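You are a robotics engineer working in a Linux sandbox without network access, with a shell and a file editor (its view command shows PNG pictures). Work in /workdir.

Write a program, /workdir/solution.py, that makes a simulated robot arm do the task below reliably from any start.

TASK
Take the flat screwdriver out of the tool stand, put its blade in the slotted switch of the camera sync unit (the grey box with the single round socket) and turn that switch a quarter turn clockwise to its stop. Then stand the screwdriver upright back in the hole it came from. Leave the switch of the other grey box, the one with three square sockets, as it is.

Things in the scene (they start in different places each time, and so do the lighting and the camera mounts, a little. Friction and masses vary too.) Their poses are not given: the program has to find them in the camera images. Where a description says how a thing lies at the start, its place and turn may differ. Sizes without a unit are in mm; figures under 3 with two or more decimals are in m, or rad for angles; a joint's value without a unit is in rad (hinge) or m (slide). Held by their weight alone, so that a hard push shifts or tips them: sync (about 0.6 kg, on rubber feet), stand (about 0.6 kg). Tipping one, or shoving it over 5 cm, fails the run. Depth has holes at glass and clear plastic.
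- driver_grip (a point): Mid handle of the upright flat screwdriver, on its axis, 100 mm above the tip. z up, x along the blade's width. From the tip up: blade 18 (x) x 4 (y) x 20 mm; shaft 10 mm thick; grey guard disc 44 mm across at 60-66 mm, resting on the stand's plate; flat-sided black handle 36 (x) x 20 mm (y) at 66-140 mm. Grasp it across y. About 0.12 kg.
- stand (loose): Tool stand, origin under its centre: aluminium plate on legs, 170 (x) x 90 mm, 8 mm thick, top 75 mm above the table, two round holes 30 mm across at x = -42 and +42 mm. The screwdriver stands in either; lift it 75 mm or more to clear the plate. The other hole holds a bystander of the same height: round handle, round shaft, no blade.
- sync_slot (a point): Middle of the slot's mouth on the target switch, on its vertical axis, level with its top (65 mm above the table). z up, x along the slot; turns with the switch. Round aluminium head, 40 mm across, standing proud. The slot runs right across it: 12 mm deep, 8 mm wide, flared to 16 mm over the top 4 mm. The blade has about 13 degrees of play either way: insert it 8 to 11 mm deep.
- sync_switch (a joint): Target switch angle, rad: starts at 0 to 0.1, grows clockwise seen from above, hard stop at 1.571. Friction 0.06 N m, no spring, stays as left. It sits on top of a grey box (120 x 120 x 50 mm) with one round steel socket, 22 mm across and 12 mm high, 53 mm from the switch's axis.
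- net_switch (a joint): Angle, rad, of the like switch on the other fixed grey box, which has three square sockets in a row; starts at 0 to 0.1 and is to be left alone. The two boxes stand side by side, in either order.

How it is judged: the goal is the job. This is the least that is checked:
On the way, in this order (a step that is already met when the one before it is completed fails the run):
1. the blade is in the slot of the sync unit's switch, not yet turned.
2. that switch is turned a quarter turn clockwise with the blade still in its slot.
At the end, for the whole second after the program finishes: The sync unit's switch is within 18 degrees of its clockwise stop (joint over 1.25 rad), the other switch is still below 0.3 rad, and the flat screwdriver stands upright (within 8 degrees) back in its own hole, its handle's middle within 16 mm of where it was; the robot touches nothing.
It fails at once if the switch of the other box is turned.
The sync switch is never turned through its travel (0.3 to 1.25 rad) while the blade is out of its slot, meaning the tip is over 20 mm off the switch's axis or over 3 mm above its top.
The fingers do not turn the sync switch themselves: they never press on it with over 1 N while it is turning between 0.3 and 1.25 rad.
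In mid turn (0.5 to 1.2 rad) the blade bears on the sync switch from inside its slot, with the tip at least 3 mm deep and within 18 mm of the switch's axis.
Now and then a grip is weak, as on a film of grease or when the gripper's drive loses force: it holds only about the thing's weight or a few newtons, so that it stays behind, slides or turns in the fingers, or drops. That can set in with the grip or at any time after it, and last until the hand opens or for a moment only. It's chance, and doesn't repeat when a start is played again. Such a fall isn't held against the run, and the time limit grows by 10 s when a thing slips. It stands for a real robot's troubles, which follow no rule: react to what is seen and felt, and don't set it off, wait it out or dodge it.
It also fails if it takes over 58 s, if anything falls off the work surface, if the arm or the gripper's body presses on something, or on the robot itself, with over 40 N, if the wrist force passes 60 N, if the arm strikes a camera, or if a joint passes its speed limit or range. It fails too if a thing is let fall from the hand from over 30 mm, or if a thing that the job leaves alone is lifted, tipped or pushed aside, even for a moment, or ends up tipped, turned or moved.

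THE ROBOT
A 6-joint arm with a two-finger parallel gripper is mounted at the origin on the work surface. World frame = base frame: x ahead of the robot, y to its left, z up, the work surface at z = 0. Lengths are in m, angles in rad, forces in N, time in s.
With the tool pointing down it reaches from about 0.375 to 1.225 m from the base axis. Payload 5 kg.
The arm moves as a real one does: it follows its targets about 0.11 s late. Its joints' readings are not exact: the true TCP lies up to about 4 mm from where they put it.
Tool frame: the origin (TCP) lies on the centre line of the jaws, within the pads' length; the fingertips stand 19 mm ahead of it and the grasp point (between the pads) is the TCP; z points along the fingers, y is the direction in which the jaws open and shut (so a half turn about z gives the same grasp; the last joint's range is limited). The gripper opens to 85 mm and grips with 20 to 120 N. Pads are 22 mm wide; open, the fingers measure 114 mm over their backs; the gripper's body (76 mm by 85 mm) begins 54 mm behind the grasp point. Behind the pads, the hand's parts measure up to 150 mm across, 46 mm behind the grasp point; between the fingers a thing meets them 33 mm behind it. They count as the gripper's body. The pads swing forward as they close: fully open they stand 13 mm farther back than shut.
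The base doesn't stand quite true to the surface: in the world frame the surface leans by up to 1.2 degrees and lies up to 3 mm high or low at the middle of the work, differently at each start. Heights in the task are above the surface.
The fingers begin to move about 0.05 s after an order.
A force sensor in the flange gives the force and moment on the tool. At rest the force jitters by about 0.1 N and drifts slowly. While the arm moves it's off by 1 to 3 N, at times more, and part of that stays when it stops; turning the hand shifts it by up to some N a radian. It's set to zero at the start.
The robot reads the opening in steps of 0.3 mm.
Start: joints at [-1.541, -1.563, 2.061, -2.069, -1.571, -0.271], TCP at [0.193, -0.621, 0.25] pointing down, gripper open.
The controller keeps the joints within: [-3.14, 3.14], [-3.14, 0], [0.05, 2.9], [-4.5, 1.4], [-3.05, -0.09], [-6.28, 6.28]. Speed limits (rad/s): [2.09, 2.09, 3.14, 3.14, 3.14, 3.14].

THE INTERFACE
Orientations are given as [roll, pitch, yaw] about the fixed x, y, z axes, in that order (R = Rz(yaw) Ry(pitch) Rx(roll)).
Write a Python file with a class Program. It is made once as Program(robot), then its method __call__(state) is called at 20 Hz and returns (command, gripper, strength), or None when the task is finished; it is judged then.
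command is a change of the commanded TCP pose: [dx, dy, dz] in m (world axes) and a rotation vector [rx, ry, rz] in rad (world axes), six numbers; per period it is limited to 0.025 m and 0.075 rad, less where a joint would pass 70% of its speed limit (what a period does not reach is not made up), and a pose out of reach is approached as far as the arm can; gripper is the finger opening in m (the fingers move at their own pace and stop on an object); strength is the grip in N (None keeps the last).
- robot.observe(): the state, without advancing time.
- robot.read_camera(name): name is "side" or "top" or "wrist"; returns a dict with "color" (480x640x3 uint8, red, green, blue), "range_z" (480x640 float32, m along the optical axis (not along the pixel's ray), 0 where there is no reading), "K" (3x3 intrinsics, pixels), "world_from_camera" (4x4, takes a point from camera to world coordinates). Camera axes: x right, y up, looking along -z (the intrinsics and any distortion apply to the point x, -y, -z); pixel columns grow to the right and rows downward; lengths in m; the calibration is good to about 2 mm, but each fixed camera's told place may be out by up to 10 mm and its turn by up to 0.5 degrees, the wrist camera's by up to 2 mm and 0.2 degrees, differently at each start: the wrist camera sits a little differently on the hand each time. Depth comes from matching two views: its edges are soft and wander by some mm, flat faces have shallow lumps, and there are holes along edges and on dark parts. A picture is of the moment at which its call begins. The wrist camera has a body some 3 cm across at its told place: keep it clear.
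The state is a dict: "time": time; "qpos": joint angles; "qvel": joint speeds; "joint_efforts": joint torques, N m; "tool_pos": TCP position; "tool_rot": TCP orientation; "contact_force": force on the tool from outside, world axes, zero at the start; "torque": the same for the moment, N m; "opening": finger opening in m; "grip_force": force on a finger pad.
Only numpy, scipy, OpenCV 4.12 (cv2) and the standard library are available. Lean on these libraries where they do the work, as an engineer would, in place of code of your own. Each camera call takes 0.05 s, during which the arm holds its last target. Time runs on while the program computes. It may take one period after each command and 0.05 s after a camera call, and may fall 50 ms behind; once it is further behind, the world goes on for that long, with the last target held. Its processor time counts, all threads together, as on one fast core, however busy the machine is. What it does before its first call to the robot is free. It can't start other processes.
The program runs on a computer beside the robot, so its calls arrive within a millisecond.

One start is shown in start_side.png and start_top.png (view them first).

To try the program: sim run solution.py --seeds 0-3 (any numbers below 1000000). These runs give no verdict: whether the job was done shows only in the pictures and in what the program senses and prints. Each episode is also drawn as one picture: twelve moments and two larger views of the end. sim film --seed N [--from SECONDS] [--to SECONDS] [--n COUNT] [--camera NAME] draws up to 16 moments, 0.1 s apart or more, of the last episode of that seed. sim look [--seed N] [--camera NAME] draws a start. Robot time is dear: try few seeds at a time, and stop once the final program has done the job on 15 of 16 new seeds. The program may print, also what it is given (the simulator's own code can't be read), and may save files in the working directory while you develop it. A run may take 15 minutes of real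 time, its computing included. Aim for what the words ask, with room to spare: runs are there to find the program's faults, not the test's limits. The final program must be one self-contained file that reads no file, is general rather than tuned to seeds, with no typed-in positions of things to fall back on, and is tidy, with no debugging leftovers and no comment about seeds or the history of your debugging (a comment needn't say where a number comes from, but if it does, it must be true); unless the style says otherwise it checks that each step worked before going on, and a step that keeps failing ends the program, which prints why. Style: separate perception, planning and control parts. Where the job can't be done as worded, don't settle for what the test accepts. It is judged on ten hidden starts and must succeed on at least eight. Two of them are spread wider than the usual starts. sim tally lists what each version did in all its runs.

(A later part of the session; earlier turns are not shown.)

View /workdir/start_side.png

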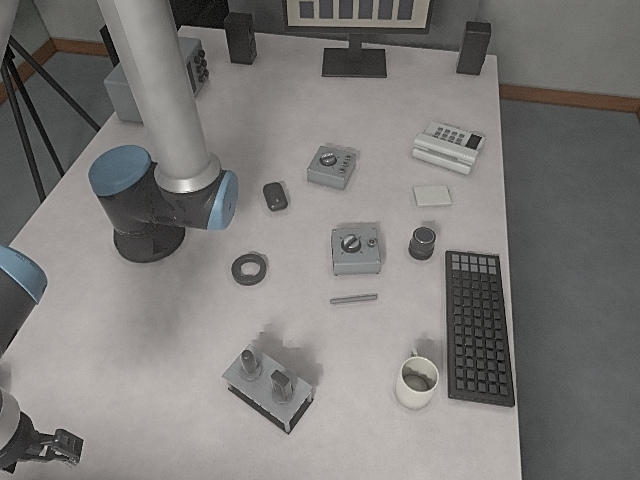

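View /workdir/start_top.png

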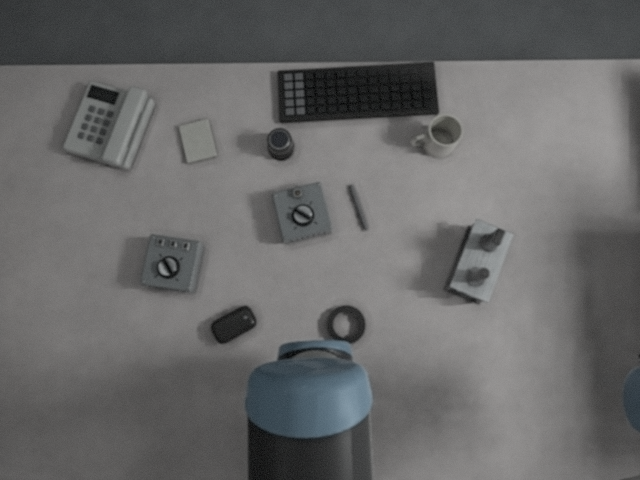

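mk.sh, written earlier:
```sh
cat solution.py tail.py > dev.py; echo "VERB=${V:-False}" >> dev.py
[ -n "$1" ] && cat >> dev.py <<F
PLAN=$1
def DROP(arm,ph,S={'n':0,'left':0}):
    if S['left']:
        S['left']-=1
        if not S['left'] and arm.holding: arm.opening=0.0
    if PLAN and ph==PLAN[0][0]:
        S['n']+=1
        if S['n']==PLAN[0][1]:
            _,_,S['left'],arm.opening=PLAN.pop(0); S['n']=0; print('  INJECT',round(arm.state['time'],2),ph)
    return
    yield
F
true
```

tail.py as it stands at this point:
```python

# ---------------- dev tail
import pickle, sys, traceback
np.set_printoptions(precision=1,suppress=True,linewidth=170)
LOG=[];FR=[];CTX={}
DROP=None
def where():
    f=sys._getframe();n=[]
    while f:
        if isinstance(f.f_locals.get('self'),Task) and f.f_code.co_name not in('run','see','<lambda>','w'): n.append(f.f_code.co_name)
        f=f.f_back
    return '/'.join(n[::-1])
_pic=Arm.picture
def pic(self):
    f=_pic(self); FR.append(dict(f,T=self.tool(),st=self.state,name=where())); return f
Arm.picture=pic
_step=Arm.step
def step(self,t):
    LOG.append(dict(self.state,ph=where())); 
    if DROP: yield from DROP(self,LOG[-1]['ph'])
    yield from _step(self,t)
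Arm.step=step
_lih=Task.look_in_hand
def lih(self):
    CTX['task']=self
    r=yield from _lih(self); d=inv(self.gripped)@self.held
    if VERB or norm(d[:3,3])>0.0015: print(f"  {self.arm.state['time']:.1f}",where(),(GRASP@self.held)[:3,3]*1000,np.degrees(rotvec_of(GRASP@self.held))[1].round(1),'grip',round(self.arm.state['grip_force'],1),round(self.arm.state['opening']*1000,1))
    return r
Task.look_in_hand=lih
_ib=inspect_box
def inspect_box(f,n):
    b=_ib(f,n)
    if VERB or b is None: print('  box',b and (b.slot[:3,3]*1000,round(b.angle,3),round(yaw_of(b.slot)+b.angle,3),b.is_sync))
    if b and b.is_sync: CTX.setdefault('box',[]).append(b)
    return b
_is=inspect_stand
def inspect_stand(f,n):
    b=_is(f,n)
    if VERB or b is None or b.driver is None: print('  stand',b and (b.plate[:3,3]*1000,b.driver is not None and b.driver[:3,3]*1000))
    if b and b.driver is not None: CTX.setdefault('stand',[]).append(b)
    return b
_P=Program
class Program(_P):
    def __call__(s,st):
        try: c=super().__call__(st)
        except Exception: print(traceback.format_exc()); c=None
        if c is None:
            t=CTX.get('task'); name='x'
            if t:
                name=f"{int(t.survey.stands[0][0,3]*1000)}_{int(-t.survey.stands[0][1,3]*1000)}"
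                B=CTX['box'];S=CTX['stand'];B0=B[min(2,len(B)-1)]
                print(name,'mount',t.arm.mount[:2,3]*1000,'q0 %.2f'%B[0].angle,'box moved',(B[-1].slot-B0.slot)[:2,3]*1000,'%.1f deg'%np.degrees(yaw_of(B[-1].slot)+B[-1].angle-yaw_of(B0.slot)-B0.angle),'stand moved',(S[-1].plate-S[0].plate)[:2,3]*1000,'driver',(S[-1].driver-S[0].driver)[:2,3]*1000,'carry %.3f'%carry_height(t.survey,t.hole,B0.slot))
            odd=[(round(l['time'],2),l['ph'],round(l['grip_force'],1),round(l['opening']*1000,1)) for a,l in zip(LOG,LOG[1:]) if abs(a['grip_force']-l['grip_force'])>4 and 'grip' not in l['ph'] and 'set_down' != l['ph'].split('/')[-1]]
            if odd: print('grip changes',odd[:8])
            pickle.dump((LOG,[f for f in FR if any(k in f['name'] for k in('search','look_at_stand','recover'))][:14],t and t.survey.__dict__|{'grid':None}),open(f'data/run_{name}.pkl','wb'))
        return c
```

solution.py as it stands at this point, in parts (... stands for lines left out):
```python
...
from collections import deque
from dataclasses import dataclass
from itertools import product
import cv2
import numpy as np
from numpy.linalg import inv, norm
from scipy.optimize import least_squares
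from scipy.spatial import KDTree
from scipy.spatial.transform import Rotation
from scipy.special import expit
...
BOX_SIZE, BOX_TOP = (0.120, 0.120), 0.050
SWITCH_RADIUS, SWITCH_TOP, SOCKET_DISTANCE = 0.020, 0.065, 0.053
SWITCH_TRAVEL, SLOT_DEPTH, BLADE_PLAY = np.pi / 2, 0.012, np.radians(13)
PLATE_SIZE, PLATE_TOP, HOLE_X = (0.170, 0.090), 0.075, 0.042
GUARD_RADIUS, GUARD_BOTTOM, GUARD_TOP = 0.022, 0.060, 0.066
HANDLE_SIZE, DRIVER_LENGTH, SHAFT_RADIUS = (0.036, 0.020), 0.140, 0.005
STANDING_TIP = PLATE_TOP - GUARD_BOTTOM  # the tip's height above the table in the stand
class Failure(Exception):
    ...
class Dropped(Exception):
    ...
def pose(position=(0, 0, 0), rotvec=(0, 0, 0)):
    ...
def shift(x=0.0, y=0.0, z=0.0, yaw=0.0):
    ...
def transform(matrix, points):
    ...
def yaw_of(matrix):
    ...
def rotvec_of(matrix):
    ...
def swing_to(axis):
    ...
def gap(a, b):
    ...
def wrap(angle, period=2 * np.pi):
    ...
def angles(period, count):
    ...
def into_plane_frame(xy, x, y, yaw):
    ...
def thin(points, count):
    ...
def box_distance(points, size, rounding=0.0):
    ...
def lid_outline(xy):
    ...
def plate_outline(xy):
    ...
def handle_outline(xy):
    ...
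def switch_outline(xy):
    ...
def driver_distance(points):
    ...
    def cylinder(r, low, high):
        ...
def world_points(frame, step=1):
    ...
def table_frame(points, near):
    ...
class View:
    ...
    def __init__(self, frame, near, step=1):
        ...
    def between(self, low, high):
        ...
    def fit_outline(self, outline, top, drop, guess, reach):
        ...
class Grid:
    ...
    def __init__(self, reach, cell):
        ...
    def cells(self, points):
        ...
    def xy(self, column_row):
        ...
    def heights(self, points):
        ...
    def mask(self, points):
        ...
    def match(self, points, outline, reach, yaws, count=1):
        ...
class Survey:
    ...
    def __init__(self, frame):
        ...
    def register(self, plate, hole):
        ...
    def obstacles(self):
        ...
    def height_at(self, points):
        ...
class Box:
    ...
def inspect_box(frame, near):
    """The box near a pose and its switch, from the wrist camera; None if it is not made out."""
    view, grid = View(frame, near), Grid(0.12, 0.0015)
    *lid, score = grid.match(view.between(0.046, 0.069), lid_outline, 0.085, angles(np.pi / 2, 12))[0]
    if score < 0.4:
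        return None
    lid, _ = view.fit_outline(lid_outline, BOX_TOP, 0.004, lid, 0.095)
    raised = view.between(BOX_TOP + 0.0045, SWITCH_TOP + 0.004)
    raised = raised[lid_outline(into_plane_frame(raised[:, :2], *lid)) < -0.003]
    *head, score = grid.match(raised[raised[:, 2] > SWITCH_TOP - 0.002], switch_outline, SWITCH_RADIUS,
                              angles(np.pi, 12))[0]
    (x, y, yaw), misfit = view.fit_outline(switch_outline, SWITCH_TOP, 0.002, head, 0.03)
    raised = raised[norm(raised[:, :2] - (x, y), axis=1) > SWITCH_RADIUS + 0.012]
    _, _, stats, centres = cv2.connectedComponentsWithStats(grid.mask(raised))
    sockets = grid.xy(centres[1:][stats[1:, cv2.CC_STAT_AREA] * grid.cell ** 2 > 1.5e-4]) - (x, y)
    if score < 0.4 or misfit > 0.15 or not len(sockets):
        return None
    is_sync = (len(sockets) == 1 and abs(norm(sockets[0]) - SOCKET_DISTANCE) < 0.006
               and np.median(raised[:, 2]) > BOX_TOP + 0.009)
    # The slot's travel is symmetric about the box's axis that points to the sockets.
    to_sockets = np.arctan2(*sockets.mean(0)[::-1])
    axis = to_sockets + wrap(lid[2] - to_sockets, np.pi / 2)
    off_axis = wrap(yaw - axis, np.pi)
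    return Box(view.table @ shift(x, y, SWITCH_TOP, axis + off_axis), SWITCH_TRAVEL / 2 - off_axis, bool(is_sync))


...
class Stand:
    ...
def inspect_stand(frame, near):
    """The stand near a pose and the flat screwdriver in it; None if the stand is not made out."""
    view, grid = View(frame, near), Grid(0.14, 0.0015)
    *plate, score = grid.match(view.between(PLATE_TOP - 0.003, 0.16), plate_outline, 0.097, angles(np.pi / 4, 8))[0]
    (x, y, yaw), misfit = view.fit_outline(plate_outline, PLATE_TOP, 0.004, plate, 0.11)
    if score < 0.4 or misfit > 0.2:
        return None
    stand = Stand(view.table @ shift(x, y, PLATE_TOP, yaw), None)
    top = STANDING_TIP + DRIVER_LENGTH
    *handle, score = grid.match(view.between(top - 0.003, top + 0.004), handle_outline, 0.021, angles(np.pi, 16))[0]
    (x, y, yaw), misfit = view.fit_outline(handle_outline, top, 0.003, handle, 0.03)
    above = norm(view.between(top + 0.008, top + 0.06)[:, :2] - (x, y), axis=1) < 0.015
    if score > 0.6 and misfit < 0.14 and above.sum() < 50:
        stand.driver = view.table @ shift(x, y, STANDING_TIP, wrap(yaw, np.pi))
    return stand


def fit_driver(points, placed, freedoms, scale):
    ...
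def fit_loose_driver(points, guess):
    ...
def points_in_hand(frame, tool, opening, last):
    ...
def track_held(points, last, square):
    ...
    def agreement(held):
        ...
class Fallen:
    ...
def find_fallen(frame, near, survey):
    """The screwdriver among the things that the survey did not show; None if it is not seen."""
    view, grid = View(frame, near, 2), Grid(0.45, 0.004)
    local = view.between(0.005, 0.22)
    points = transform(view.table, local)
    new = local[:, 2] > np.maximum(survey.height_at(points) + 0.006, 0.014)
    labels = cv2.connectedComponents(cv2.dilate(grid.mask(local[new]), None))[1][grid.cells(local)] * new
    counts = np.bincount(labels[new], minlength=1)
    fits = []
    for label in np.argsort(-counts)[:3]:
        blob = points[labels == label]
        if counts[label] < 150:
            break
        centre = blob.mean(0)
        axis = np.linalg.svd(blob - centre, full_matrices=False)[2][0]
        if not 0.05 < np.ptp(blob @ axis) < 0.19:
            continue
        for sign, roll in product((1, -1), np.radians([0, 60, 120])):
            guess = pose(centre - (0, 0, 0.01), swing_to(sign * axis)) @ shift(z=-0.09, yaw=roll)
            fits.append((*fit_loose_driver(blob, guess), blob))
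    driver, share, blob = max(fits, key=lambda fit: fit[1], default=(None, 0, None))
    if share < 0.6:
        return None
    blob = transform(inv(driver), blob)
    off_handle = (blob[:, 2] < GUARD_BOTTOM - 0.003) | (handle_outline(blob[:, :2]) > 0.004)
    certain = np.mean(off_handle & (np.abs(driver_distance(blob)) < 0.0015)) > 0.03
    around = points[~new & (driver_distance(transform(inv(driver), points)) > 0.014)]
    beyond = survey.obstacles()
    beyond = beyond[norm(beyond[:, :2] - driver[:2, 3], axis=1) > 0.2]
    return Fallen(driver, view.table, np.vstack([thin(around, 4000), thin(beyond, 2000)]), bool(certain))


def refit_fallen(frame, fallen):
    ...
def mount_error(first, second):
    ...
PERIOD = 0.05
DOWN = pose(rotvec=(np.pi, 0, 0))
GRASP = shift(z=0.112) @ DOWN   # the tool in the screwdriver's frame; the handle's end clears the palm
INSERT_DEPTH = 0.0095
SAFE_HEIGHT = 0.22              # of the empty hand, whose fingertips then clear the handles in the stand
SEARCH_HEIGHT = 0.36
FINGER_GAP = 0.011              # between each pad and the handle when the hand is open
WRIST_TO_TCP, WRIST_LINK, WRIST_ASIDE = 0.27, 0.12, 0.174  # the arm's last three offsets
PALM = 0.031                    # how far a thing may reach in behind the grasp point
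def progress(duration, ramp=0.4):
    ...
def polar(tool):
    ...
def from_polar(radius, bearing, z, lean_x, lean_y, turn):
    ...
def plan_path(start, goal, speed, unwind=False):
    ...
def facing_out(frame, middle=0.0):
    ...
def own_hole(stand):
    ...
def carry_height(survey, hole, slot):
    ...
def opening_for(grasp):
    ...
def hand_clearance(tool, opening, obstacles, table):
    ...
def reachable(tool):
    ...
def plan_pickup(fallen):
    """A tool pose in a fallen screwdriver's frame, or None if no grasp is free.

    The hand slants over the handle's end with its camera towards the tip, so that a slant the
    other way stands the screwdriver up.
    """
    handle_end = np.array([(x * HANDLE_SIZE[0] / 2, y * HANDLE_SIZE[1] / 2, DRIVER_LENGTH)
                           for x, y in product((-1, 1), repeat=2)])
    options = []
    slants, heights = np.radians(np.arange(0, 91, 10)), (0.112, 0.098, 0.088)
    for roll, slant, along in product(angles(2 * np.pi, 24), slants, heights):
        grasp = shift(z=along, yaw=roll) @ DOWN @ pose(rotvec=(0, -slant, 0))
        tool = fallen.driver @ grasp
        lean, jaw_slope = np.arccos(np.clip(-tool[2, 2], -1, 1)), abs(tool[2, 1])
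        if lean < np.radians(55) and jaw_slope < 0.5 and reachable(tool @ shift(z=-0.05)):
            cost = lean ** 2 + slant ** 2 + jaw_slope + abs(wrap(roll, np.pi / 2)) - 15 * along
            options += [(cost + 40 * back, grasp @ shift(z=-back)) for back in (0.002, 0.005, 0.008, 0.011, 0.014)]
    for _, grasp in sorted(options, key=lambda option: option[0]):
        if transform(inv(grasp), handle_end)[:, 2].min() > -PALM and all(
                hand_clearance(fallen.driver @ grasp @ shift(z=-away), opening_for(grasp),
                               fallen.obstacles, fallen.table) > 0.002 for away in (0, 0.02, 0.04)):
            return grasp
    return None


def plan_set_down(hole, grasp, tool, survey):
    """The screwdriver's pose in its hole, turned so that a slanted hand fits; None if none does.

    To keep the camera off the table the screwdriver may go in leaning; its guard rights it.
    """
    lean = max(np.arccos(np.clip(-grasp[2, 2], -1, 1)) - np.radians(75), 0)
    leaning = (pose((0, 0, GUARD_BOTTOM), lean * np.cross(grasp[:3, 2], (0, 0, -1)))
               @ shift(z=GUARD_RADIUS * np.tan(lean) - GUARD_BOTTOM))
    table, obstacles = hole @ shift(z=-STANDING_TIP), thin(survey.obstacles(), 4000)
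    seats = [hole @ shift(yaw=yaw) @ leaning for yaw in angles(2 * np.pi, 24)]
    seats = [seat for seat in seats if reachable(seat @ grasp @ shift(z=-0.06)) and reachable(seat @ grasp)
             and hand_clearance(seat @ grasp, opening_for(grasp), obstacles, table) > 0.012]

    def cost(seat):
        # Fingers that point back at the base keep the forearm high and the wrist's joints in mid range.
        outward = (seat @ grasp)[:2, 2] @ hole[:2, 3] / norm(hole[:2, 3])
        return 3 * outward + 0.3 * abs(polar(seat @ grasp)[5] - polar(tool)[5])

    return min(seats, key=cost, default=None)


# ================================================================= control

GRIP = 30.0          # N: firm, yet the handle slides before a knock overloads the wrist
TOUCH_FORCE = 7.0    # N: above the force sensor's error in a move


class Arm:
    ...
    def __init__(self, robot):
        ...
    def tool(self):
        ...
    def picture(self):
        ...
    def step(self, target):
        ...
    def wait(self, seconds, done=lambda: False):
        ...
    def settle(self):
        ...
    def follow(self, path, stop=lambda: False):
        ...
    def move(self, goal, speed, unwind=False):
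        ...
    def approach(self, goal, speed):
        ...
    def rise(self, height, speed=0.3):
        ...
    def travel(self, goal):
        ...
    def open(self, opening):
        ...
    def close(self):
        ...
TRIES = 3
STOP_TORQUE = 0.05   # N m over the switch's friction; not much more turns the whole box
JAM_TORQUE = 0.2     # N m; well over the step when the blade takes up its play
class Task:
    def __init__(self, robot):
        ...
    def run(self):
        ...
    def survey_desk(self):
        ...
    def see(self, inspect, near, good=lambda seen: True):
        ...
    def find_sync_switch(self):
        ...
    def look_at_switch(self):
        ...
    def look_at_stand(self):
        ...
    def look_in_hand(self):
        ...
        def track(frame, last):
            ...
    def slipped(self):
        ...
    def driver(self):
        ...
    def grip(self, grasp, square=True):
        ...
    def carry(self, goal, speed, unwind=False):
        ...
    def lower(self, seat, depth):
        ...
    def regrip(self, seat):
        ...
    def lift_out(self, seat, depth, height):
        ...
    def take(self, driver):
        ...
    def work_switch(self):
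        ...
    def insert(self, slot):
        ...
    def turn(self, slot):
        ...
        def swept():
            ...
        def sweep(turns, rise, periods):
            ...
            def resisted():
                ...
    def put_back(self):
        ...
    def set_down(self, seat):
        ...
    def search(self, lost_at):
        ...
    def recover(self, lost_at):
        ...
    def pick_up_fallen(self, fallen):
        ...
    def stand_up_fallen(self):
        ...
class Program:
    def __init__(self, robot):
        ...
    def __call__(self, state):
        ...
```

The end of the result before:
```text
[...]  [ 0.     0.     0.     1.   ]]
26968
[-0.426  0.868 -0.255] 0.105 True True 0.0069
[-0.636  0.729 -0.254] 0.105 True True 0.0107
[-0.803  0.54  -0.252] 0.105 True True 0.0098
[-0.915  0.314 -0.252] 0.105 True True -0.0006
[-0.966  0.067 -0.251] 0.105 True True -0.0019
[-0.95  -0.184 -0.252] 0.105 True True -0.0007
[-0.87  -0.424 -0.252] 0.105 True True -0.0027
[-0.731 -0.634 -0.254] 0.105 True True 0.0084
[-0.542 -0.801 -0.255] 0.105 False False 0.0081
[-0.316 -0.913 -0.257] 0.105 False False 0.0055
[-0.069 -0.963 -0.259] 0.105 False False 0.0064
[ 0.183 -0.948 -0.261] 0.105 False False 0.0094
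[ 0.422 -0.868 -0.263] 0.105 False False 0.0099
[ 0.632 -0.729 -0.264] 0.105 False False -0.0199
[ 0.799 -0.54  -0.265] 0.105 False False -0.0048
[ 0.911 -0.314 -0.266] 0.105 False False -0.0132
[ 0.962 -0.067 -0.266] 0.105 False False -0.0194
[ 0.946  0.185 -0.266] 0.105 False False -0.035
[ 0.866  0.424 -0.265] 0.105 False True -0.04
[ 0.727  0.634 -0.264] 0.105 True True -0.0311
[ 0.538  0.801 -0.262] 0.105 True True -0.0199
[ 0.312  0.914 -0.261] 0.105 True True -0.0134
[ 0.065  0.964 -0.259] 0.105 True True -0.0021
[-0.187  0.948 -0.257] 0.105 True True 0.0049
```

```bash
cd /workdir; python3 - <<'E'
s=open('solution.py').read()
def rep(a,b,new):
    global s
    i=s.index(a);j=s.index(b,i);s=s[:i]+new+s[j:]
rep("    seats = [hole @ shift(yaw=yaw) @ leaning","# ================================================================= control",'''    options = []
    for yaw in angles(2 * np.pi, 24):
        seat = hole @ shift(yaw=yaw) @ leaning
        hand = seat @ grasp
        clearance = hand_clearance(hand, opening_for(grasp), obstacles, table)
        if clearance > 0.005 and reachable(hand) and reachable(hand @ shift(z=-0.06)):
            # Fingers that point back at the base keep the forearm high and the wrist's joints in mid range.
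            outward = hand[:2, 2] @ hole[:2, 3] / norm(hole[:2, 3])
            turn = abs(polar(hand)[5] - polar(tool)[5])
            options.append((3 * outward + 0.3 * turn - 100 * min(clearance, 0.02), seat))
    return min(options, key=lambda option: option[0], default=(0, None))[1]


''')
open('solution.py','w').write(s)
E
sh mk.sh "[('put_back/carry',4,5,0.03)]"; sim run dev.py --seeds 26 | grep -v -e drawn -e 'grip changes'; sed -n '/= planning/,$p' solution.py
```

```text
seed 26: ran (42.46 s, 1.26 s of it while the program computed)
  peaks (forces smoothed over 0.04 s; joint_speed as a share of its limit): {'wrist_N': 3.01, 'joint_speed': 0.5}
  printed:
    The switch is seen at 1.58 rad.
      INJECT 20.96 put_back/carry
    The screwdriver left the fingers; looking for it.
      27.8 recover/pick_up_fallen/grip/lih [91.6 -0.6 67.6] -55.2 grip 33.5 35.4
      36.8 recover/stand_up_fallen/set_down/lower/lih [93.5 -1.6 66.5] -55.9 grip 33.1 35.4
    Done: the switch is at its stop and the screwdriver stands in its hole.
    445_309 mount [2.4 0.8] q0 0.08 box moved [-0.1  0.1] -0.0 deg stand moved [-0.3  0.1] driver [-0.   0.9] carry 0.126
1 run
# ================================================================ planning

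PERIOD = 0.05
DOWN = pose(rotvec=(np.pi, 0, 0))
GRASP = shift(z=0.112) @ DOWN   # the tool in the screwdriver's frame; the handle's end clears the palm
INSERT_DEPTH = 0.0095
SAFE_HEIGHT = 0.22              # of the empty hand, whose fingertips then clear the handles in the stand
SEARCH_HEIGHT = 0.36
FINGER_GAP = 0.011              # between each pad and the handle when the hand is open
WRIST_TO_TCP, WRIST_LINK, WRIST_ASIDE = 0.27, 0.12, 0.174  # the arm's last three offsets
PALM = 0.031                    # how far a thing may reach in behind the grasp point


def progress(duration, ramp=0.4):
    """Shares of a move done after each period, for a move that takes `duration` at full speed."""
    ramp = max(min(ramp, np.sqrt(duration * ramp)), 0.15)
    count = int(np.ceil((max(duration, ramp) + ramp) / PERIOD))
    time = (np.arange(count) + 0.5) * PERIOD
    done = np.cumsum(np.minimum(np.minimum(time, time[::-1]), ramp))
    return done / done[-1]


def polar(tool):
    """A tool pose as radius, bearing, height, lean (2) and turn about its own axis."""
    x, y, z = tool[:3, 3]
    lean = swing_to(-tool[:3, 2])
    return np.array([np.hypot(x, y), np.arctan2(y, x), z, *lean[:2], yaw_of(pose(rotvec=-lean) @ tool)])


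def from_polar(radius, bearing, z, lean_x, lean_y, turn):
    return pose((radius * np.cos(bearing), radius * np.sin(bearing), z), (lean_x, lean_y, 0)) @ shift(yaw=turn) @ DOWN


def plan_path(start, goal, speed, unwind=False):
    """Tool poses, one a period, on an arc about the base, so that they stay within reach.

    With `unwind` the hand turns the way that keeps the last joint off its limits, else the short way.
    """
    a, b = polar(start), polar(goal)
    if not unwind:
        b[5] = a[5] + wrap(b[5] - a[5])
    travel = norm([b[0] - a[0], (b[1] - a[1]) * max(a[0], b[0]), b[2] - a[2]])
    duration = max(travel / speed, np.hypot(norm(b[3:5] - a[3:5]) / 0.8, (b[5] - a[5]) / 1.4))
    return [from_polar(*(a + share * (b - a))) for share in progress(duration)]


def facing_out(frame, middle=0.0):
    """Of a frame and its half turn about z, the one whose heading is nearer to `middle`."""
    return frame @ shift(yaw=np.pi) if abs(wrap(yaw_of(frame) - middle)) > np.pi / 2 else frame


def own_hole(stand):
    """The screwdriver's pose when it stands in the middle of the hole it is seen in."""
    seen = inv(stand.plate) @ stand.driver
    return stand.plate @ shift(np.copysign(HOLE_X, seen[0, 3]), 0, -GUARD_BOTTOM, yaw_of(seen))


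def carry_height(survey, hole, slot):
    """The tip's height above the table that clears all between hole and slot, with room to slide."""
    way = np.array([tool[:2, 3] for tool in plan_path(hole @ DOWN, slot @ DOWN, 0.2)])
    near = KDTree(way).query(survey.obstacles()[:, :2], distance_upper_bound=0.04)[0] < 0.04
    return survey.raised[near, 2].max(initial=PLATE_TOP) + 0.045


def opening_for(grasp):
    """The opening that leaves a gap on both sides of the handle, for a tool pose in its frame."""
    return np.abs(grasp[:2, 1]) @ HANDLE_SIZE + 2 * FINGER_GAP


def hand_clearance(tool, opening, obstacles, table):
    """The least distance from the hand, its camera and the wrist to the obstacles and the table."""
    finger = opening / 2 + 0.0075
    parts = [((0, finger, -0.003), (0.022, 0.015, 0.044)), ((0, -finger, -0.003), (0.022, 0.015, 0.044)),
             ((0, 0, -0.06), (0.04, opening + 0.065, 0.07)), ((0, 0, -0.11), (0.085, 0.085, 0.112)),
             ((0.07, 0, -0.123), (0.07, 0.05, 0.05)), ((0, 0, -0.25), (0.13, 0.13, 0.2))]
    points, on_table = transform(inv(tool), obstacles), (inv(table) @ tool)[2]
    return min(min(box_distance(points - centre, size).min(initial=1.0),
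                   on_table @ (*centre, 1) - np.abs(on_table[:3]) @ size / 2) for centre, size in parts)


def reachable(tool):
    """Whether the arm can take a slanted pose with its wrist high, off the base and in mid range."""
    x, y, z = (tool @ shift(z=-WRIST_TO_TCP))[:3, 3]
    if not 0.36 < np.hypot(x, y) < 1.1:
        return False
    heading = np.arctan2(y, x) - np.arcsin(WRIST_ASIDE / np.hypot(x, y))
    link = np.cross(tool[:3, 2], (-np.sin(heading), np.cos(heading), 0))  # from the forearm's end to the wrist
    return norm(link) > 0.42 and z - WRIST_LINK * link[2] / norm(link) > 0.19


def plan_pickup(fallen):
    """A tool pose in a fallen screwdriver's frame, or None if no grasp is free.

    The hand slants over the handle's end with its camera towards the tip, so that a slant the
    other way stands the screwdriver up.
    """
    handle_end = np.array([(x * HANDLE_SIZE[0] / 2, y * HANDLE_SIZE[1] / 2, DRIVER_LENGTH)
                           for x, y in product((-1, 1), repeat=2)])
    options = []
    slants, heights = np.radians(np.arange(0, 91, 10)), (0.112, 0.098, 0.088)
    for roll, slant, along in product(angles(2 * np.pi, 24), slants, heights):
        grasp = shift(z=along, yaw=roll) @ DOWN @ pose(rotvec=(0, -slant, 0))
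        tool = fallen.driver @ grasp
        lean, jaw_slope = np.arccos(np.clip(-tool[2, 2], -1, 1)), abs(tool[2, 1])
        if lean < np.radians(55) and jaw_slope < 0.5 and reachable(tool @ shift(z=-0.05)):
            cost = lean ** 2 + slant ** 2 + jaw_slope + abs(wrap(roll, np.pi / 2)) - 15 * along
            options += [(cost + 40 * back, grasp @ shift(z=-back)) for back in (0.002, 0.005, 0.008, 0.011, 0.014)]
    for _, grasp in sorted(options, key=lambda option: option[0]):
        if transform(inv(grasp), handle_end)[:, 2].min() > -PALM and all(
                hand_clearance(fallen.driver @ grasp @ shift(z=-away), opening_for(grasp),
                               fallen.obstacles, fallen.table) > 0.002 for away in (0, 0.02, 0.04)):
            return grasp
    return None


def plan_set_down(hole, grasp, tool, survey):
    """The screwdriver's pose in its hole, turned so that a slanted hand fits; None if none does.

    To keep the camera off the table the screwdriver may go in leaning; its guard rights it.
    """
    lean = max(np.arccos(np.clip(-grasp[2, 2], -1, 1)) - np.radians(75), 0)
    leaning = (pose((0, 0, GUARD_BOTTOM), lean * np.cross(grasp[:3, 2], (0, 0, -1)))
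               @ shift(z=GUARD_RADIUS * np.tan(lean) - GUARD_BOTTOM))
    table, obstacles = hole @ shift(z=-STANDING_TIP), thin(survey.obstacles(), 4000)
    options = []
    for yaw in angles(2 * np.pi, 24):
        seat = hole @ shift(yaw=yaw) @ leaning
        hand = seat @ grasp
        clearance = hand_clearance(hand, opening_for(grasp), obstacles, table)
        if clearance > 0.005 and reachable(hand) and reachable(hand @ shift(z=-0.06)):
            # Fingers that point back at the base keep the forearm high and the wrist's joints in mid range.
            outward = hand[:2, 2] @ hole[:2, 3] / norm(hole[:2, 3])
            turn = abs(polar(hand)[5] - polar(tool)[5])
            options.append((3 * outward + 0.3 * turn - 100 * min(clearance, 0.02), seat))
    return min(options, key=lambda option: option[0], default=(0, None))[1]


# ================================================================= control

GRIP = 30.0          # N: firm, yet the handle slides before a knock overloads the wrist
TOUCH_FORCE = 7.0    # N: above the force sensor's error in a move


class Arm:
    """Motions as generators: each yields a command and is sent the next state."""

    def __init__(self, robot):
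        self.robot = robot
        self.state = robot.observe()
        self.target = self.tool()
        self.opening = self.state["opening"]
        self.holding = False
        self.mount = np.eye(4)

    def tool(self):
        return pose(self.state["tool_pos"], Rotation.from_euler("xyz", self.state["tool_rot"]).as_rotvec())

    def picture(self):
        """A wrist camera frame, its pose corrected for the measured error of its mount."""
        self.state = self.robot.observe()
        frame, tool = self.robot.read_camera("wrist"), self.tool()
        return dict(frame, world_from_camera=tool @ self.mount @ inv(tool) @ frame["world_from_camera"])

    def step(self, target):
        command = np.r_[target[:3, 3] - self.target[:3, 3], rotvec_of(target @ inv(self.target))]
        self.target = target
        self.state = yield command, self.opening, GRIP
        if self.holding and self.state["opening"] < HANDLE_SIZE[1] / 2:
            self.holding = False
            raise Dropped

    def wait(self, seconds, done=lambda: False):
        for _ in range(round(seconds / PERIOD)):
            yield from self.step(self.target)
            if done():
                return

    def settle(self):
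        yield from self.wait(0.6, lambda: np.abs(self.state["qvel"]).max() < 0.012)

    def follow(self, path, stop=lambda: False):
        """Follow tool poses and come to rest; returns whether `stop` cut the move short."""
        for target in path:
            yield from self.step(target)
            if stop():
                yield from self.step(self.tool())  # take back the target's lead over the arm
                yield from self.settle()
                return True
        yield from self.settle()
        return False

    def move(self, goal, speed, unwind=False):
        """A move in free space, made up if the joints' speed limits left part of it undone."""
        for _ in range(3):
            yield from self.follow(plan_path(self.target, goal, speed, unwind))
            distance, angle = gap(self.tool(), goal)
            if distance < 0.002 and angle < 0.01:
                return
            yield from self.wait(0.2)
            self.target, unwind = self.tool(), False
        raise Failure("the arm does not reach its goal")

    def approach(self, goal, speed):
        """A move that ends early on contact; returns whether it did."""
        rest = self.state["contact_force"]
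        return (yield from self.follow(plan_path(self.target, goal, speed),
                                       lambda: norm(self.state["contact_force"] - rest) > TOUCH_FORCE))

    def rise(self, height, speed=0.3):
        if self.target[2, 3] < height - 0.005:
            yield from self.move(shift(z=height - self.target[2, 3]) @ self.target, speed)

    def travel(self, goal):
        """Take the empty hand to a pose above the things on the desk."""
        yield from self.rise(SAFE_HEIGHT - 0.015)
        yield from self.move(goal, 0.45, unwind=True)

    def open(self, opening):
        self.holding, self.opening = False, opening
        yield from self.wait(1.0, lambda: self.state["opening"] > opening - 0.002)

    def close(self):
        self.opening = 0.0
        yield from self.wait(0.7, lambda: self.state["grip_force"] > GRIP / 2)
        self.holding = True
        yield from self.wait(0.1)


# ==================================================================== task

TRIES = 3
STOP_TORQUE = 0.05   # N m over the switch's friction; not much more turns the whole box
JAM_TORQUE = 0.2     # N m; well over the step when the blade takes up its play


class Task:
    def __init__(self, robot):
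        self.robot, self.arm = robot, Arm(robot)
        self.survey = self.box = self.plate = self.hole = self.carry_height = None
        self.held = inv(GRASP)    # the screwdriver in the tool frame, as last seen
        self.gripped = self.held  # the same when the fingers closed
        self.square = True        # whether the pads lie on the handle's flat sides
        self.turned = False

    def run(self):
        self.survey_desk()
        yield from self.find_sync_switch()
        lost_at = None
        for _ in range(2 * TRIES):
            try:
                if lost_at is not None:
                    yield from self.recover(lost_at)
                lost_at = None
                driver = yield from self.look_at_stand()
                if self.turned:
                    return
                yield from self.take(driver)
                yield from self.work_switch()
                yield from self.put_back()
                if not self.turned:
                    raise Failure("the switch could not be turned to its stop")
            except Dropped:
                print("The screwdriver left the fingers; looking for it.")
                lost_at = self.arm.tool()
        raise Failure("the screwdriver keeps slipping out of the fingers")

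    # ---- looking

    def survey_desk(self):
        for camera in ("top", "side") * 2:
            self.survey = Survey(self.robot.read_camera(camera))
            if self.survey.stands and len(self.survey.boxes) == 2:
                return
        raise Failure("the stand and the two boxes were not found")

    def see(self, inspect, near, good=lambda seen: True):
        """What `inspect` makes of the wrist camera's picture, or None if it keeps failing."""
        for _ in range(TRIES):
            seen = inspect(self.arm.picture(), near)
            if seen is not None and good(seen):
                return seen
        return None

    def find_sync_switch(self):
        """Find the sync unit, and measure the camera's mount by seeing its switch from two sides."""
        arm = self.arm
        for near in sorted(self.survey.boxes, key=lambda box: gap(box, arm.target)[0]):
            yield from arm.travel(near @ shift(z=SAFE_HEIGHT, yaw=-SWITCH_TRAVEL / 2) @ DOWN)
            box = self.see(inspect_box, near)
            if box is not None and box.is_sync:
                break
        else:
            raise Failure("no box with a single round socket was found")
        first = arm.tool(), box.slot[:3, 3]
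        turn = wrap(yaw_of(arm.target) + np.pi / 2 - yaw_of(box.slot))
        yield from arm.travel(box.slot @ shift(z=SAFE_HEIGHT - SWITCH_TOP, yaw=turn) @ DOWN)
        self.box = box
        self.look_at_switch()
        arm.mount = mount_error(first, (arm.tool(), self.box.slot[:3, 3]))
        if norm(arm.mount[:3, 3]) > 0.008:
            raise Failure("two views of the switch disagree")
        self.look_at_switch()

    def look_at_switch(self):
        self.box = self.see(inspect_box, self.box.slot, lambda box: box.is_sync)
        if self.box is None:
            raise Failure("the sync unit's switch is no longer seen")

    def look_at_stand(self):
        """The pose of the screwdriver, which must stand upright in its hole."""
        near = self.survey.stands[0] if self.plate is None else self.plate @ shift(z=-PLATE_TOP)
        for aside in (0.0, 0.03):
            yield from self.arm.travel(near @ shift(x=-aside, z=SAFE_HEIGHT + 0.02) @ DOWN)
            stand = self.see(inspect_stand, near, lambda seen: seen.driver is not None)
            if stand is not None:
                break
        else:
            raise Failure("the flat screwdriver is not seen upright in the stand")
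        hole = own_hole(stand)
        if self.hole is None:
            self.survey.register(stand.plate, hole)
            self.carry_height = carry_height(self.survey, hole, self.box.slot)
        elif gap(hole, self.hole)[0] > HOLE_X:
            raise Failure("the screwdriver is not in its own hole")
        if gap(hole, stand.driver)[0] > 0.013:
            raise Failure("the screwdriver is not seated in its hole")
        self.plate, self.hole = stand.plate, hole
        return stand.driver

    # ---- holding

    def look_in_hand(self):
        """Update the screwdriver's pose in the hand."""
        def track(frame, last):
            points = points_in_hand(frame, self.arm.tool(), self.arm.state["opening"], last)
            return track_held(points, last, self.square)

        held = self.see(track, self.held)
        if held is None:
            yield from self.arm.wait(0.3)  # fingers that have just lost it shut meanwhile
            raise Failure("the screwdriver is not seen in the hand")
        self.held = held

    def slipped(self):
        """Whether the grip has yielded since the fingers closed."""
        return gap(self.held, self.gripped)[0] > 0.0025 or self.arm.state["grip_force"] < GRIP / 3

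    def driver(self):
        return self.arm.tool() @ self.held

    def grip(self, grasp, square=True):
        yield from self.arm.close()
        self.held, self.square = inv(grasp), square
        yield from self.look_in_hand()
        self.gripped = self.held

    def carry(self, goal, speed, unwind=False):
        """Move the screwdriver to a pose, then see how it sits in the hand."""
        yield from self.arm.move(goal @ inv(self.held), speed, unwind)
        yield from self.look_in_hand()

    def lower(self, seat, depth):
        """Line the tip up over a hole and lower it `depth` deep to `seat`; returns what height is left."""
        for _ in range(TRIES):
            yield from self.arm.approach(seat @ shift(z=depth + 0.007) @ inv(self.held), 0.15)
            before = self.held
            yield from self.look_in_hand()
            if norm((inv(before) @ self.held)[:2, 3]) < 0.002:
                break
        entered = seat @ shift(z=max(depth - 0.014, 0))
        blocked = yield from self.arm.approach(entered @ inv(self.held), 0.03)
        if not blocked and depth > 0.014:
            yield from self.arm.approach(seat @ inv(self.held), 0.1)
        yield from self.look_in_hand()
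        return (inv(seat) @ self.driver())[2, 3]

    def regrip(self, seat):
        """Rest the screwdriver on what is under it, loosen the fingers about it and grip it anew."""
        print("The screwdriver slipped in the fingers; gripping it anew.")
        yield from self.arm.approach(seat @ inv(self.held), 0.04)
        yield from self.arm.open(HANDLE_SIZE[1] + 0.018)
        yield from self.arm.approach(seat @ GRASP, 0.1)
        yield from self.grip(GRASP)

    def lift_out(self, seat, depth, height):
        """Lift the screwdriver out of a hole `depth` deep, gripping anew where it does not follow."""
        for _ in range(TRIES + 1):
            yield from self.carry(seat @ shift(z=min(0.8 * depth, 0.025)), 0.15)
            if not self.slipped():
                yield from self.carry(seat @ shift(z=height), 0.15)
                if not self.slipped():
                    return
                yield from self.lower(seat @ shift(z=0.002), depth)
            yield from self.regrip(seat)
        raise Failure("the screwdriver keeps slipping as it is lifted")

    # ---- the job's steps

    def take(self, driver):
        """Grip the screwdriver in the stand and lift it clear."""
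        arm = self.arm
        arm.opening = opening_for(GRASP)
        yield from arm.move(driver @ shift(z=0.06) @ GRASP, 0.3)
        if (yield from arm.approach(driver @ GRASP, 0.12)):
            raise Failure("the hand met something on its way down to the handle")
        yield from self.grip(GRASP)
        yield from self.lift_out(self.hole, GUARD_BOTTOM, self.carry_height - STANDING_TIP)

    def work_switch(self):
        """Turn the switch until it is seen at its stop, and leave the blade well above it."""
        height = self.carry_height - SWITCH_TOP
        yield from self.carry(facing_out(self.box.slot, np.pi / 4) @ shift(z=height), 0.3, unwind=True)
        if not self.slipped():  # a screwdriver that has slid down hides the switch
            self.look_at_switch()
        for _ in range(TRIES):
            slot = facing_out(self.box.slot, yaw_of(self.driver()))
            if (yield from self.insert(slot)):
                slot = yield from self.turn(slot)
                yield from self.lift_out(slot @ shift(z=-SLOT_DEPTH), SLOT_DEPTH, SLOT_DEPTH + height)
            else:
                yield from self.carry(slot @ shift(z=height), 0.15)
            self.look_at_switch()
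            self.turned = self.box.angle > SWITCH_TRAVEL - 0.08
            if self.turned:
                print(f"The switch is seen at {self.box.angle:.2f} rad.")
                return

    def insert(self, slot):
        """Put the blade in the slot with a sound grip; returns whether that worked."""
        if (yield from self.lower(slot @ shift(z=-INSERT_DEPTH), INSERT_DEPTH)) > 0.002:
            return False
        if self.slipped():
            yield from self.regrip(slot @ shift(z=-SLOT_DEPTH))
            yield from self.carry(slot @ shift(z=-INSERT_DEPTH), 0.04)
        return True

    def turn(self, slot):
        """Turn clockwise until the stop is felt, then free the blade; returns the slot's new pose."""
        arm, seat = self.arm, slot @ shift(z=-INSERT_DEPTH)

        def swept():
            return -wrap(yaw_of(inv(slot) @ self.driver()) + np.pi / 2) + np.pi / 2

        def sweep(turns, rise, periods):
            # The torque reading drifts as the hand turns, so only a quick rise counts as resistance.
            recent = deque([arm.state["torque"][2]], maxlen=periods)

            def resisted():
                recent.append(arm.state["torque"][2])
                return recent[-1] - min(recent) > rise or arm.state["opening"] > HANDLE_SIZE[1] + 0.004

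            return arm.follow([seat @ shift(yaw=-turn) @ inv(self.held) for turn in turns], resisted)

        expected = SWITCH_TRAVEL - self.box.angle + BLADE_PLAY
        if not (yield from sweep(progress(expected / 0.8) * expected, JAM_TORQUE, 5)):
            felt = yield from sweep(expected + np.arange(0.008, 0.2, 0.008), STOP_TORQUE, 11)
            self.turned = felt and not self.slipped()
        end = swept()
        back = min(BLADE_PLAY + 0.08, max(end, 0))
        yield from sweep(end - progress(back / 0.8) * back, JAM_TORQUE, 5)
        return slot @ shift(yaw=back - end)

    def put_back(self):
        yield from self.carry(self.hole @ shift(z=self.carry_height - STANDING_TIP), 0.3, unwind=True)
        yield from self.set_down(self.hole)

    def set_down(self, seat):
        """Lower the screwdriver into its hole until the guard is just over the plate, and let go."""
        arm = self.arm
        margin = 0.0015 if self.square else 0.005  # the joints' errors differ when the hand is slanted
        for x, y in ((0, 0), (0.006, 0), (-0.006, 0), (0, 0.007), (0, -0.007)):  # feel for the hole after a miss
            if (yield from self.lower(seat @ shift(x, y, margin), GUARD_BOTTOM)) < 0.004:
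                yield from arm.open(opening_for(inv(self.held)))
                yield from arm.move(arm.target @ shift(z=-0.085), 0.3)
                return
            yield from self.carry(self.driver() @ shift(z=0.008), 0.1)
        raise Failure("the screwdriver does not go into its hole")

    # ---- after a drop

    def search(self, lost_at):
        """Look for the screwdriver where it was lost, then to both sides, and over any part of it seen."""
        self.arm.opening = 0.085
        radius, bearing, *_, turn = polar(lost_at)
        places = [(radius + 0.03, bearing + aside / radius) for aside in (0, 0.2, -0.2)]
        for attempt in range(TRIES + 1):
            if not places:
                break
            radius, bearing = places.pop(0)
            view = from_polar(max(radius, 0.4), bearing, SEARCH_HEIGHT, 0, 0, turn - 0.5 * attempt)
            yield from self.arm.travel(view)
            fallen = find_fallen(self.arm.picture(), view, self.survey)
            if fallen is not None:
                if fallen.certain:
                    return fallen
                places.insert(0, polar(fallen.driver @ shift(z=0.1))[:2])
        raise Failure("the fallen screwdriver was not found")

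    def recover(self, lost_at):
        """Get a dropped screwdriver back into its hole."""
        fallen = yield from self.search(lost_at)
        if fallen.driver[2, 2] < 0.98 or gap(fallen.driver, self.hole)[0] > 0.013:
            yield from self.pick_up_fallen(fallen)
            yield from self.stand_up_fallen()

    def pick_up_fallen(self, fallen):
        arm = self.arm
        grasp = plan_pickup(fallen)
        if grasp is None:
            raise Failure("the fallen screwdriver lies where the hand cannot grasp it")
        arm.opening = opening_for(grasp)
        ready = fallen.driver @ grasp @ shift(z=-0.05)
        yield from arm.travel(shift(z=max(SAFE_HEIGHT - ready[2, 3], 0)) @ ready)
        if (yield from arm.approach(ready, 0.25)):
            raise Failure("the hand met something on its way to the fallen screwdriver")
        if (yield from arm.approach(refit_fallen(arm.picture(), fallen) @ grasp, 0.07)):
            yield from arm.move(arm.target @ shift(z=-0.002), 0.05)
        yield from self.grip(grasp, square=False)

    def stand_up_fallen(self):
        """Turn the screwdriver upright in the air and stand it in its hole."""
        arm = self.arm
        axis = self.driver()[:3, 2]
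        away = axis if axis[2] > 0.7 else np.array([0, 0, 1])  # a blade left in the slot comes out endwise
        for _ in range(TRIES):
            start = arm.target
            yield from self.carry(pose(0.015 * away) @ self.driver(), 0.08)
            if gap(self.held, self.gripped)[0] < 0.006:
                break
            yield from arm.approach(start, 0.05)
            yield from arm.open(opening_for(inv(self.held)))
            yield from self.grip(inv(self.gripped), square=False)
        seat = plan_set_down(self.hole, inv(self.held), arm.target, self.survey)
        if seat is None:
            raise Failure("the slanted hand has no room at the stand")
        yield from arm.rise(0.3, 0.25)
        yield from self.carry(seat @ shift(z=0.175), 0.3, unwind=True)
        yield from self.set_down(seat)


class Program:
    def __init__(self, robot):
        self.robot, self.steps = robot, None

    def __call__(self, state):
        try:
            if self.steps is None:
                self.steps = Task(self.robot).run()
                return next(self.steps)
            return self.steps.send(state)
        except StopIteration:
            print("Done: the switch is at its stop and the screwdriver stands in its hole.")
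        except Failure as failure:
            print(f"Stopped: {failure}.")
        return None
```

```bash
cd /workdir; python3 - <<'E'
s=open('solution.py').read()
def rep(a,b,new):
    global s
    i=s.index(a);j=s.index(b,i);s=s[:i]+new+s[j:]
def sub(a,b):
    global s
    assert a in s,a
    s=s.replace(a,b)
sub("fits.append((*fit_loose_driver(blob, guess), blob))","fits.append(fit_loose_driver(blob, guess))")
rep("    driver, share, blob = max(","    beyond = survey.obstacles()",'''    driver, share = max(fits, key=lambda fit: fit[1], default=(None, 0))
    if share < 0.6:
        return None
    on_model = transform(inv(driver), points)
    distance = driver_distance(on_model)
    on_model = on_model[np.abs(distance) < 0.0015]
    certain = np.mean((on_model[:, 2] < GUARD_BOTTOM - 0.003) | (handle_outline(on_model[:, :2]) > 0.004)) > 0.06
    around = points[~new & (distance > 0.014)]
''')
rep("        yield from arm.move(driver @ shift(z=0.06) @ GRASP, 0.3)","        yield from self.grip(GRASP)\n        yield from self.lift_out",'''        for _ in range(TRIES):
            yield from arm.move(driver @ shift(z=0.06) @ GRASP, 0.3)
            if not (yield from arm.approach(driver @ GRASP, 0.12)):
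                break
            driver = yield from self.look_at_stand()
        else:
            raise Failure("the hand keeps meeting something on its way down to the handle")
''')
sub('''            raise Failure("the hand met something on its way to the fallen screwdriver")''','''            raise Dropped  # something is in the way, so look again''')
sub("The screwdriver left the fingers; looking for it.","The screwdriver is not in the fingers; looking for it.")
sub('''            yield from self.arm.wait(0.3)  # fingers that have just lost it shut meanwhile
''','''            yield from self.arm.wait(0.3)  # fingers that have just lost it shut meanwhile
            if self.arm.state["grip_force"] < GRIP / 3:
                self.arm.holding = False
                raise Dropped
''')
sub('''    parts = [((0, finger, -0.003), (0.022, 0.015, 0.044)), ((0, -finger, -0.003), (0.022, 0.015, 0.044)),
             ((0, 0, -0.06), (0.04, opening + 0.065, 0.07)), ((0, 0, -0.11), (0.085, 0.085, 0.112)),
             ((0.07, 0, -0.123), (0.07, 0.05, 0.05)), ((0, 0, -0.25), (0.13, 0.13, 0.2))]
''','''    parts = [((0, finger, -0.003), (0.022, 0.015, 0.044)),   # centre and size of: one finger
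             ((0, -finger, -0.003), (0.022, 0.015, 0.044)),  # the other finger
             ((0, 0, -0.06), (0.04, opening + 0.065, 0.07)),  # the knuckles
             ((0, 0, -0.11), (0.085, 0.085, 0.112)),         # the body
             ((0.07, 0, -0.123), (0.07, 0.05, 0.05)),        # the camera
             ((0, 0, -0.25), (0.13, 0.13, 0.2))]             # the wrist
''')
rep("def facing_out(","def own_hole",'''def either_way(frame, heading):
    """Of a frame and its half turn about z, the one that points nearer to `heading`."""
    return frame @ shift(yaw=np.pi) if abs(wrap(yaw_of(frame) - heading)) > np.pi / 2 else frame


''')
s=s.replace("facing_out(","either_way(")
sub("either_way(self.box.slot, np.pi / 4)","either_way(self.box.slot, SWITCH_TRAVEL / 2)")
sub('''        def swept():
            return -wrap(yaw_of(inv(slot) @ self.driver()) + np.pi / 2) + np.pi / 2

''','')
sub("        end = swept()\n","        end = -yaw_of(inv(slot) @ self.driver())\n")
sub('''    def pick_up_fallen(self, fallen):
''','''    def pick_up_fallen(self, fallen):
        """Grip the screwdriver where it lies."""
''')
sub('''    def put_back(self):
''','''    def put_back(self):
        """Carry the screwdriver to the stand and leave it in its hole."""
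''')
sub('''            yield from self.grip(inv(self.gripped), square=False)
''','''            yield from self.grip(inv(self.gripped), square=False)
        else:
            raise Failure("the fallen screwdriver keeps slipping as it is lifted")
''')
open('solution.py','w').write(s)
E
cat > t8.py <<'E'
import re,glob,pickle,numpy as np
src=open('solution.py').read()
src=src.replace("    if score < 0.4 or misfit > 0.15 or not","    R('switch',score,misfit,(stats[1:,4]*grid.cell**2*1e4).max(),np.sort(np.r_[0,stats[1:,4]*grid.cell**2*1e4*(stats[1:,4]*grid.cell**2<1.5e-4)])[-1],abs(norm(sockets[0])-SOCKET_DISTANCE)*1000*(len(sockets)==1))\n    if score < 0.4 or misfit > 0.15 or not")
src=src.replace("    if score < 0.4:\n","    R('lid',score)\n    if score < 0.4:\n").replace("    if score < 0.4 or misfit > 0.2:","    R('plate',score,misfit)\n    if score < 0.4 or misfit > 0.2:").replace("    if score > 0.6 and misfit < 0.14","    R('handle',score,misfit,above.sum())\n    if score > 0.6 and misfit < 0.14")
src=src.replace("    around = points[~new","    print('  ev',share,np.mean((on_model[:, 2] < GUARD_BOTTOM - 0.003) | (handle_outline(on_model[:, :2]) > 0.004)))\n    around = points[~new")
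D={}
def R(k,*v): D.setdefault(k,[]).append(v)
exec(src)
np.set_printoptions(precision=3,suppress=True,linewidth=170)
noise=[]
for fn in sorted(glob.glob('data/run_*')):
    try: log,fr,sv=pickle.load(open(fn,'rb'))
    except Exception: continue
    S=Survey.__new__(Survey);S.__dict__=sv;S.grid=Grid(0.7,0.005)
    for f in fr:
        n=f['name']
        if 'look_at_stand' in n: inspect_stand(f,S.stands[0])
        elif n.endswith(('find_sync_switch','look_at_switch')): inspect_box(f,min(S.boxes,key=lambda b:gap(b,f['T'])[0]))
        elif 'search' in n:
            F=find_fallen(f,f['T'],S);print(fn,F and (F.certain,F.driver[:3,2]))
            if F and F.driver[2,2]<0.9:
                f2=dict(f,range_z=f['range_z'].copy());v,u=np.nonzero(f['range_z']>0);L=transform(inv(F.driver),world_points(f))
                k=(L[:,2]<0.075)&(L[:,2]>-0.02)&(norm(L[:,:2],axis=1)<0.04);f2['range_z'][v[k],u[k]]=0
                F2=find_fallen(f2,f['T'],S);print('   handle only:',F2 and F2.certain)
    F=np.array([l['contact_force'] for l in log if l['ph']=='take']);noise.append(norm(F[-20:]-F[-20],axis=1).max())
for k,v in D.items(): print(k,len(v),'min',np.min(v,0),'max',np.max(v,0))
print(np.sort(noise))
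E
python3 t8.py
```

```text
  ev 0.928030303030303 0.21170212765957447
data/run_445_309.pkl (True, array([ 0.353, -0.923, -0.154]))
  ev 0.95 0.003389830508474576
   handle only: False
  ev 0.9342560553633218 0.183206106870229
data/run_460_284.pkl (True, array([ 0.966, -0.217, -0.142]))
  ev 0.9603174603174603 0.0
   handle only: False
  ev 0.9721115537848606 0.18462897526501768
data/run_475_134.pkl (True, array([-0.31 , -0.938, -0.153]))
  ev 0.9492753623188406 0.0
   handle only: False
  ev 0.9576271186440678 0.23444976076555024
data/run_600_224.pkl (True, array([-0.746, -0.461, -0.48 ]))
  ev 0.9574468085106383 0.001579778830963665
   handle only: False
  ev 0.9292035398230089 0.19263803680981595
data/run_600_304.pkl (True, array([ 0.855,  0.493, -0.163]))
  ev 0.9543859649122807 0.007194244604316547
   handle only: False
  ev 0.9276018099547512 0.2040302267002519
data/run_665_224.pkl (True, array([-0.014, -0.004,  1.   ]))
  ev 0.831275720164609 0.2283464566929134
data/run_fall1.pkl (True, array([ 0.141, -0.683, -0.717]))
  ev 0.9444444444444444 0.009280742459396751
   handle only: False
  ev 0.9409448818897638 0.19899665551839466
data/run_fall2.pkl (True, array([-0.212,  0.977,  0.004]))
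  ev 0.9695817490494296 0.005305039787798408
   handle only: False
  ev 0.8489795918367347 0.1927144535840188
data/run_fall445_309.pkl (True, array([-0.298, -0.943, -0.146]))
  ev 0.9466666666666667 0.1205564142194745
   handle only: True
  ev 0.9342560553633218 0.183206106870229
data/run_fall460_284.pkl (True, array([ 0.966, -0.217, -0.142]))
  ev 0.9603174603174603 0.0
   handle only: False
  ev 0.9721115537848606 0.18462897526501768
data/run_fall475_134.pkl (True, array([-0.31 , -0.938, -0.153]))
  ev 0.9492753623188406 0.0
   handle only: False
  ev 0.9576271186440678 0.23444976076555024
data/run_fall600_224.pkl (True, array([-0.746, -0.461, -0.48 ]))
  ev 0.9574468085106383 0.001579778830963665
   handle only: False
lid 117 min [0.773] max [0.998]
switch 117 min [0.828 0.025 2.947 0.    0.   ] max [0.998 0.058 4.815 0.608 1.12 ]
plate 55 min [0.848 0.025] max [0.932 0.052]
handle 55 min [0.942 0.047 0.   ] max [0.993 0.07  0.   ]
[1.314 1.459 1.475 1.575 1.613 1.686 1.736 1.76  1.769 1.769 1.87  1.87  1.908 1.914 1.928 1.938 1.979 2.004 2.004 2.097 2.167 2.187 2.297 2.365 2.424 2.452 2.882]
```

```bash
cd /workdir; python3 - <<'E'
s=open('solution.py').read()
def sub(a,b):
    global s
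    assert a in s,a
    s=s.replace(a,b)
sub("    new = local[:, 2] > np.maximum(survey.height_at(points) + 0.006, 0.014)\n","    growth = local[:, 2] - survey.height_at(points)\n    new = (growth > 0.006) & (local[:, 2] > 0.014)\n")
sub("on_model[np.abs(distance) < 0.0015]","on_model[(np.abs(distance) < 0.0015) & (growth > 0.002)]")
open('solution.py','w').write(s)
E
python3 t8.py | grep -A3 -B1 -e 'True$' -e 665_224; python3 t8.py | grep -c 'False,'; rm -f data/run_[0-9]*
i=31; for p in "('work_switch/carry',15,5,0.03)" "('put_back/carry',14,5,0.03)" "('work_switch/insert/lower',8,5,0.03)" "('take/lift_out/carry',30,5,0.03)" "('put_back/set_down/lower',6,5,0.03)" "('work_switch/turn',20,200,0.026)"; do sh mk.sh "[$p]"; sim run dev.py --seeds $i | grep -v -e drawn -e 'grip changes' -e '^1 run' -e printed; i=$((i+1)); done
```

```text
  ev 0.9276018099547512 0.1545827633378933
data/run_665_224.pkl (True, array([-0.014, -0.004,  1.   ]))
  ev 0.831275720164609 0.22679045092838196
data/run_fall1.pkl (True, array([ 0.141, -0.683, -0.717]))
  ev 0.9444444444444444 0.009280742459396751
0
seed 31: ran (58.26 s, 1.36 s of it while the program computed)
  peaks (forces smoothed over 0.04 s; joint_speed as a share of its limit): {'wrist_N': 18.1, 'joint_speed': 0.47}
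      INJECT 12.94 work_switch/carry
    The screwdriver is not in the fingers; looking for it.
      20.3 recover/pick_up_fallen/grip/lih [85.3 -1.7 21.5] -37.0 grip 33.9 35.1
      35.7 take/grip/lih [-0.3 -0.  -0.5] 0.1 grip 33.5 19.6
    The switch is seen at 1.56 rad.
    Done: the switch is at its stop and the screwdriver stands in its hole.
    500_269 mount [-0.1 -1.4] q0 -0.01 box moved [-0.1 -0.3] -0.1 deg stand moved [-0.1 -0.2] driver [-0.9  0.5] carry 0.125
seed 32: ran (46.13 s, 1.38 s of it while the program computed)
  peaks (forces smoothed over 0.04 s; joint_speed as a share of its limit): {'wrist_N': 3.49, 'joint_speed': 0.48}
    The switch is seen at 1.56 rad.
      INJECT 24.27 put_back/carry
    The screwdriver is not in the fingers; looking for it.
      31.0 recover/pick_up_fallen/grip/lih [105.    0.1  64.9] -69.6 grip 34.9 19.6
      40.3 recover/stand_up_fallen/set_down/lower/lih [108.3  -0.4  64.2] -69.9 grip 34.5 19.6
    Done: the switch is at its stop and the screwdriver stands in its hole.
    580_169 mount [0.9 0.8] q0 0.08 box moved [-0.4 -0.1] 0.0 deg stand moved [ 0.2 -0.4] driver [-1.4  1.6] carry 0.128
seed 33: ran (33.04 s, 0.84 s of it while the program computed)
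  peaks (forces smoothed over 0.04 s; joint_speed as a share of its limit): {'wrist_N': 34.42, 'joint_speed': 0.51}
      INJECT 14.82 work_switch/insert/lower
      15.5 work_switch/insert/lower/lih [ -1.6  -0.  -25.9] 0.5 grip 30.4 19.3
      15.8 work_switch/insert/lower/lih [ -1.4  -0.  -26. ] 0.4 grip 29.4 19.3
    The screwdriver slipped in the fingers; gripping it anew.
    The switch is seen at 1.58 rad.
    Done: the switch is at its stop and the screwdriver stands in its hole.
    540_249 mount [-1.2  0.3] q0 0.04 box moved [-0.2  0.2] 0.2 deg stand moved [-0.1 -0.2] driver [-1.2  1.6] carry 0.125
seed 34: ran (37.81 s, 1.06 s of it while the program computed)
  peaks (forces smoothed over 0.04 s; joint_speed as a share of its limit): {'wrist_N': 2.46, 'joint_speed': 0.6}
      INJECT 10.06 take/lift_out/carry
    The screwdriver is not in the fingers; looking for it.
    The switch is seen at 1.57 rad.
    Done: the switch is at its stop and the screwdriver stands in its hole.
    455_165 mount [2.4 1.2] q0 0.07 box moved [-1.1 -0.1] -0.1 deg stand moved [-0.3  0.1] driver [-1.7  0.7] carry 0.204
seed 35: ran (30.67 s, 0.92 s of it while the program computed)
  peaks (forces smoothed over 0.04 s; joint_speed as a share of its limit): {'wrist_N': 2.37, 'joint_speed': 0.43}
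    The switch is seen at 1.56 rad.
      INJECT 26.3 put_back/set_down/lower
    The screwdriver is not in the fingers; looking for it.
    Done: the switch is at its stop and the screwdriver stands in its hole.
    644_304 mount [2.5 0.5] q0 0.05 box moved [-0.3  0.2] -0.2 deg stand moved [-0.5  0. ] driver [-0.8 -1. ] carry 0.129
seed 36: ran (36.4 s, 0.9 s of it while the program computed)
  peaks (forces smoothed over 0.04 s; joint_speed as a share of its limit): {'wrist_N': 2.8, 'joint_speed': 0.43}
      INJECT 15.62 work_switch/turn
      17.2 work_switch/lift_out/carry/lih [-0.5 -0.  -8.9] 0.1 grip 0.0 26.1
    The screwdriver slipped in the fingers; gripping it anew.
    The switch is seen at 1.55 rad.
    Done: the switch is at its stop and the screwdriver stands in its hole.
    600_269 mount [ 0.6 -0.2] q0 0.05 box moved [-0.3 -0.2] -0.0 deg stand moved [ 0.1 -0.1] driver [-1.   0.8] carry 0.128
```

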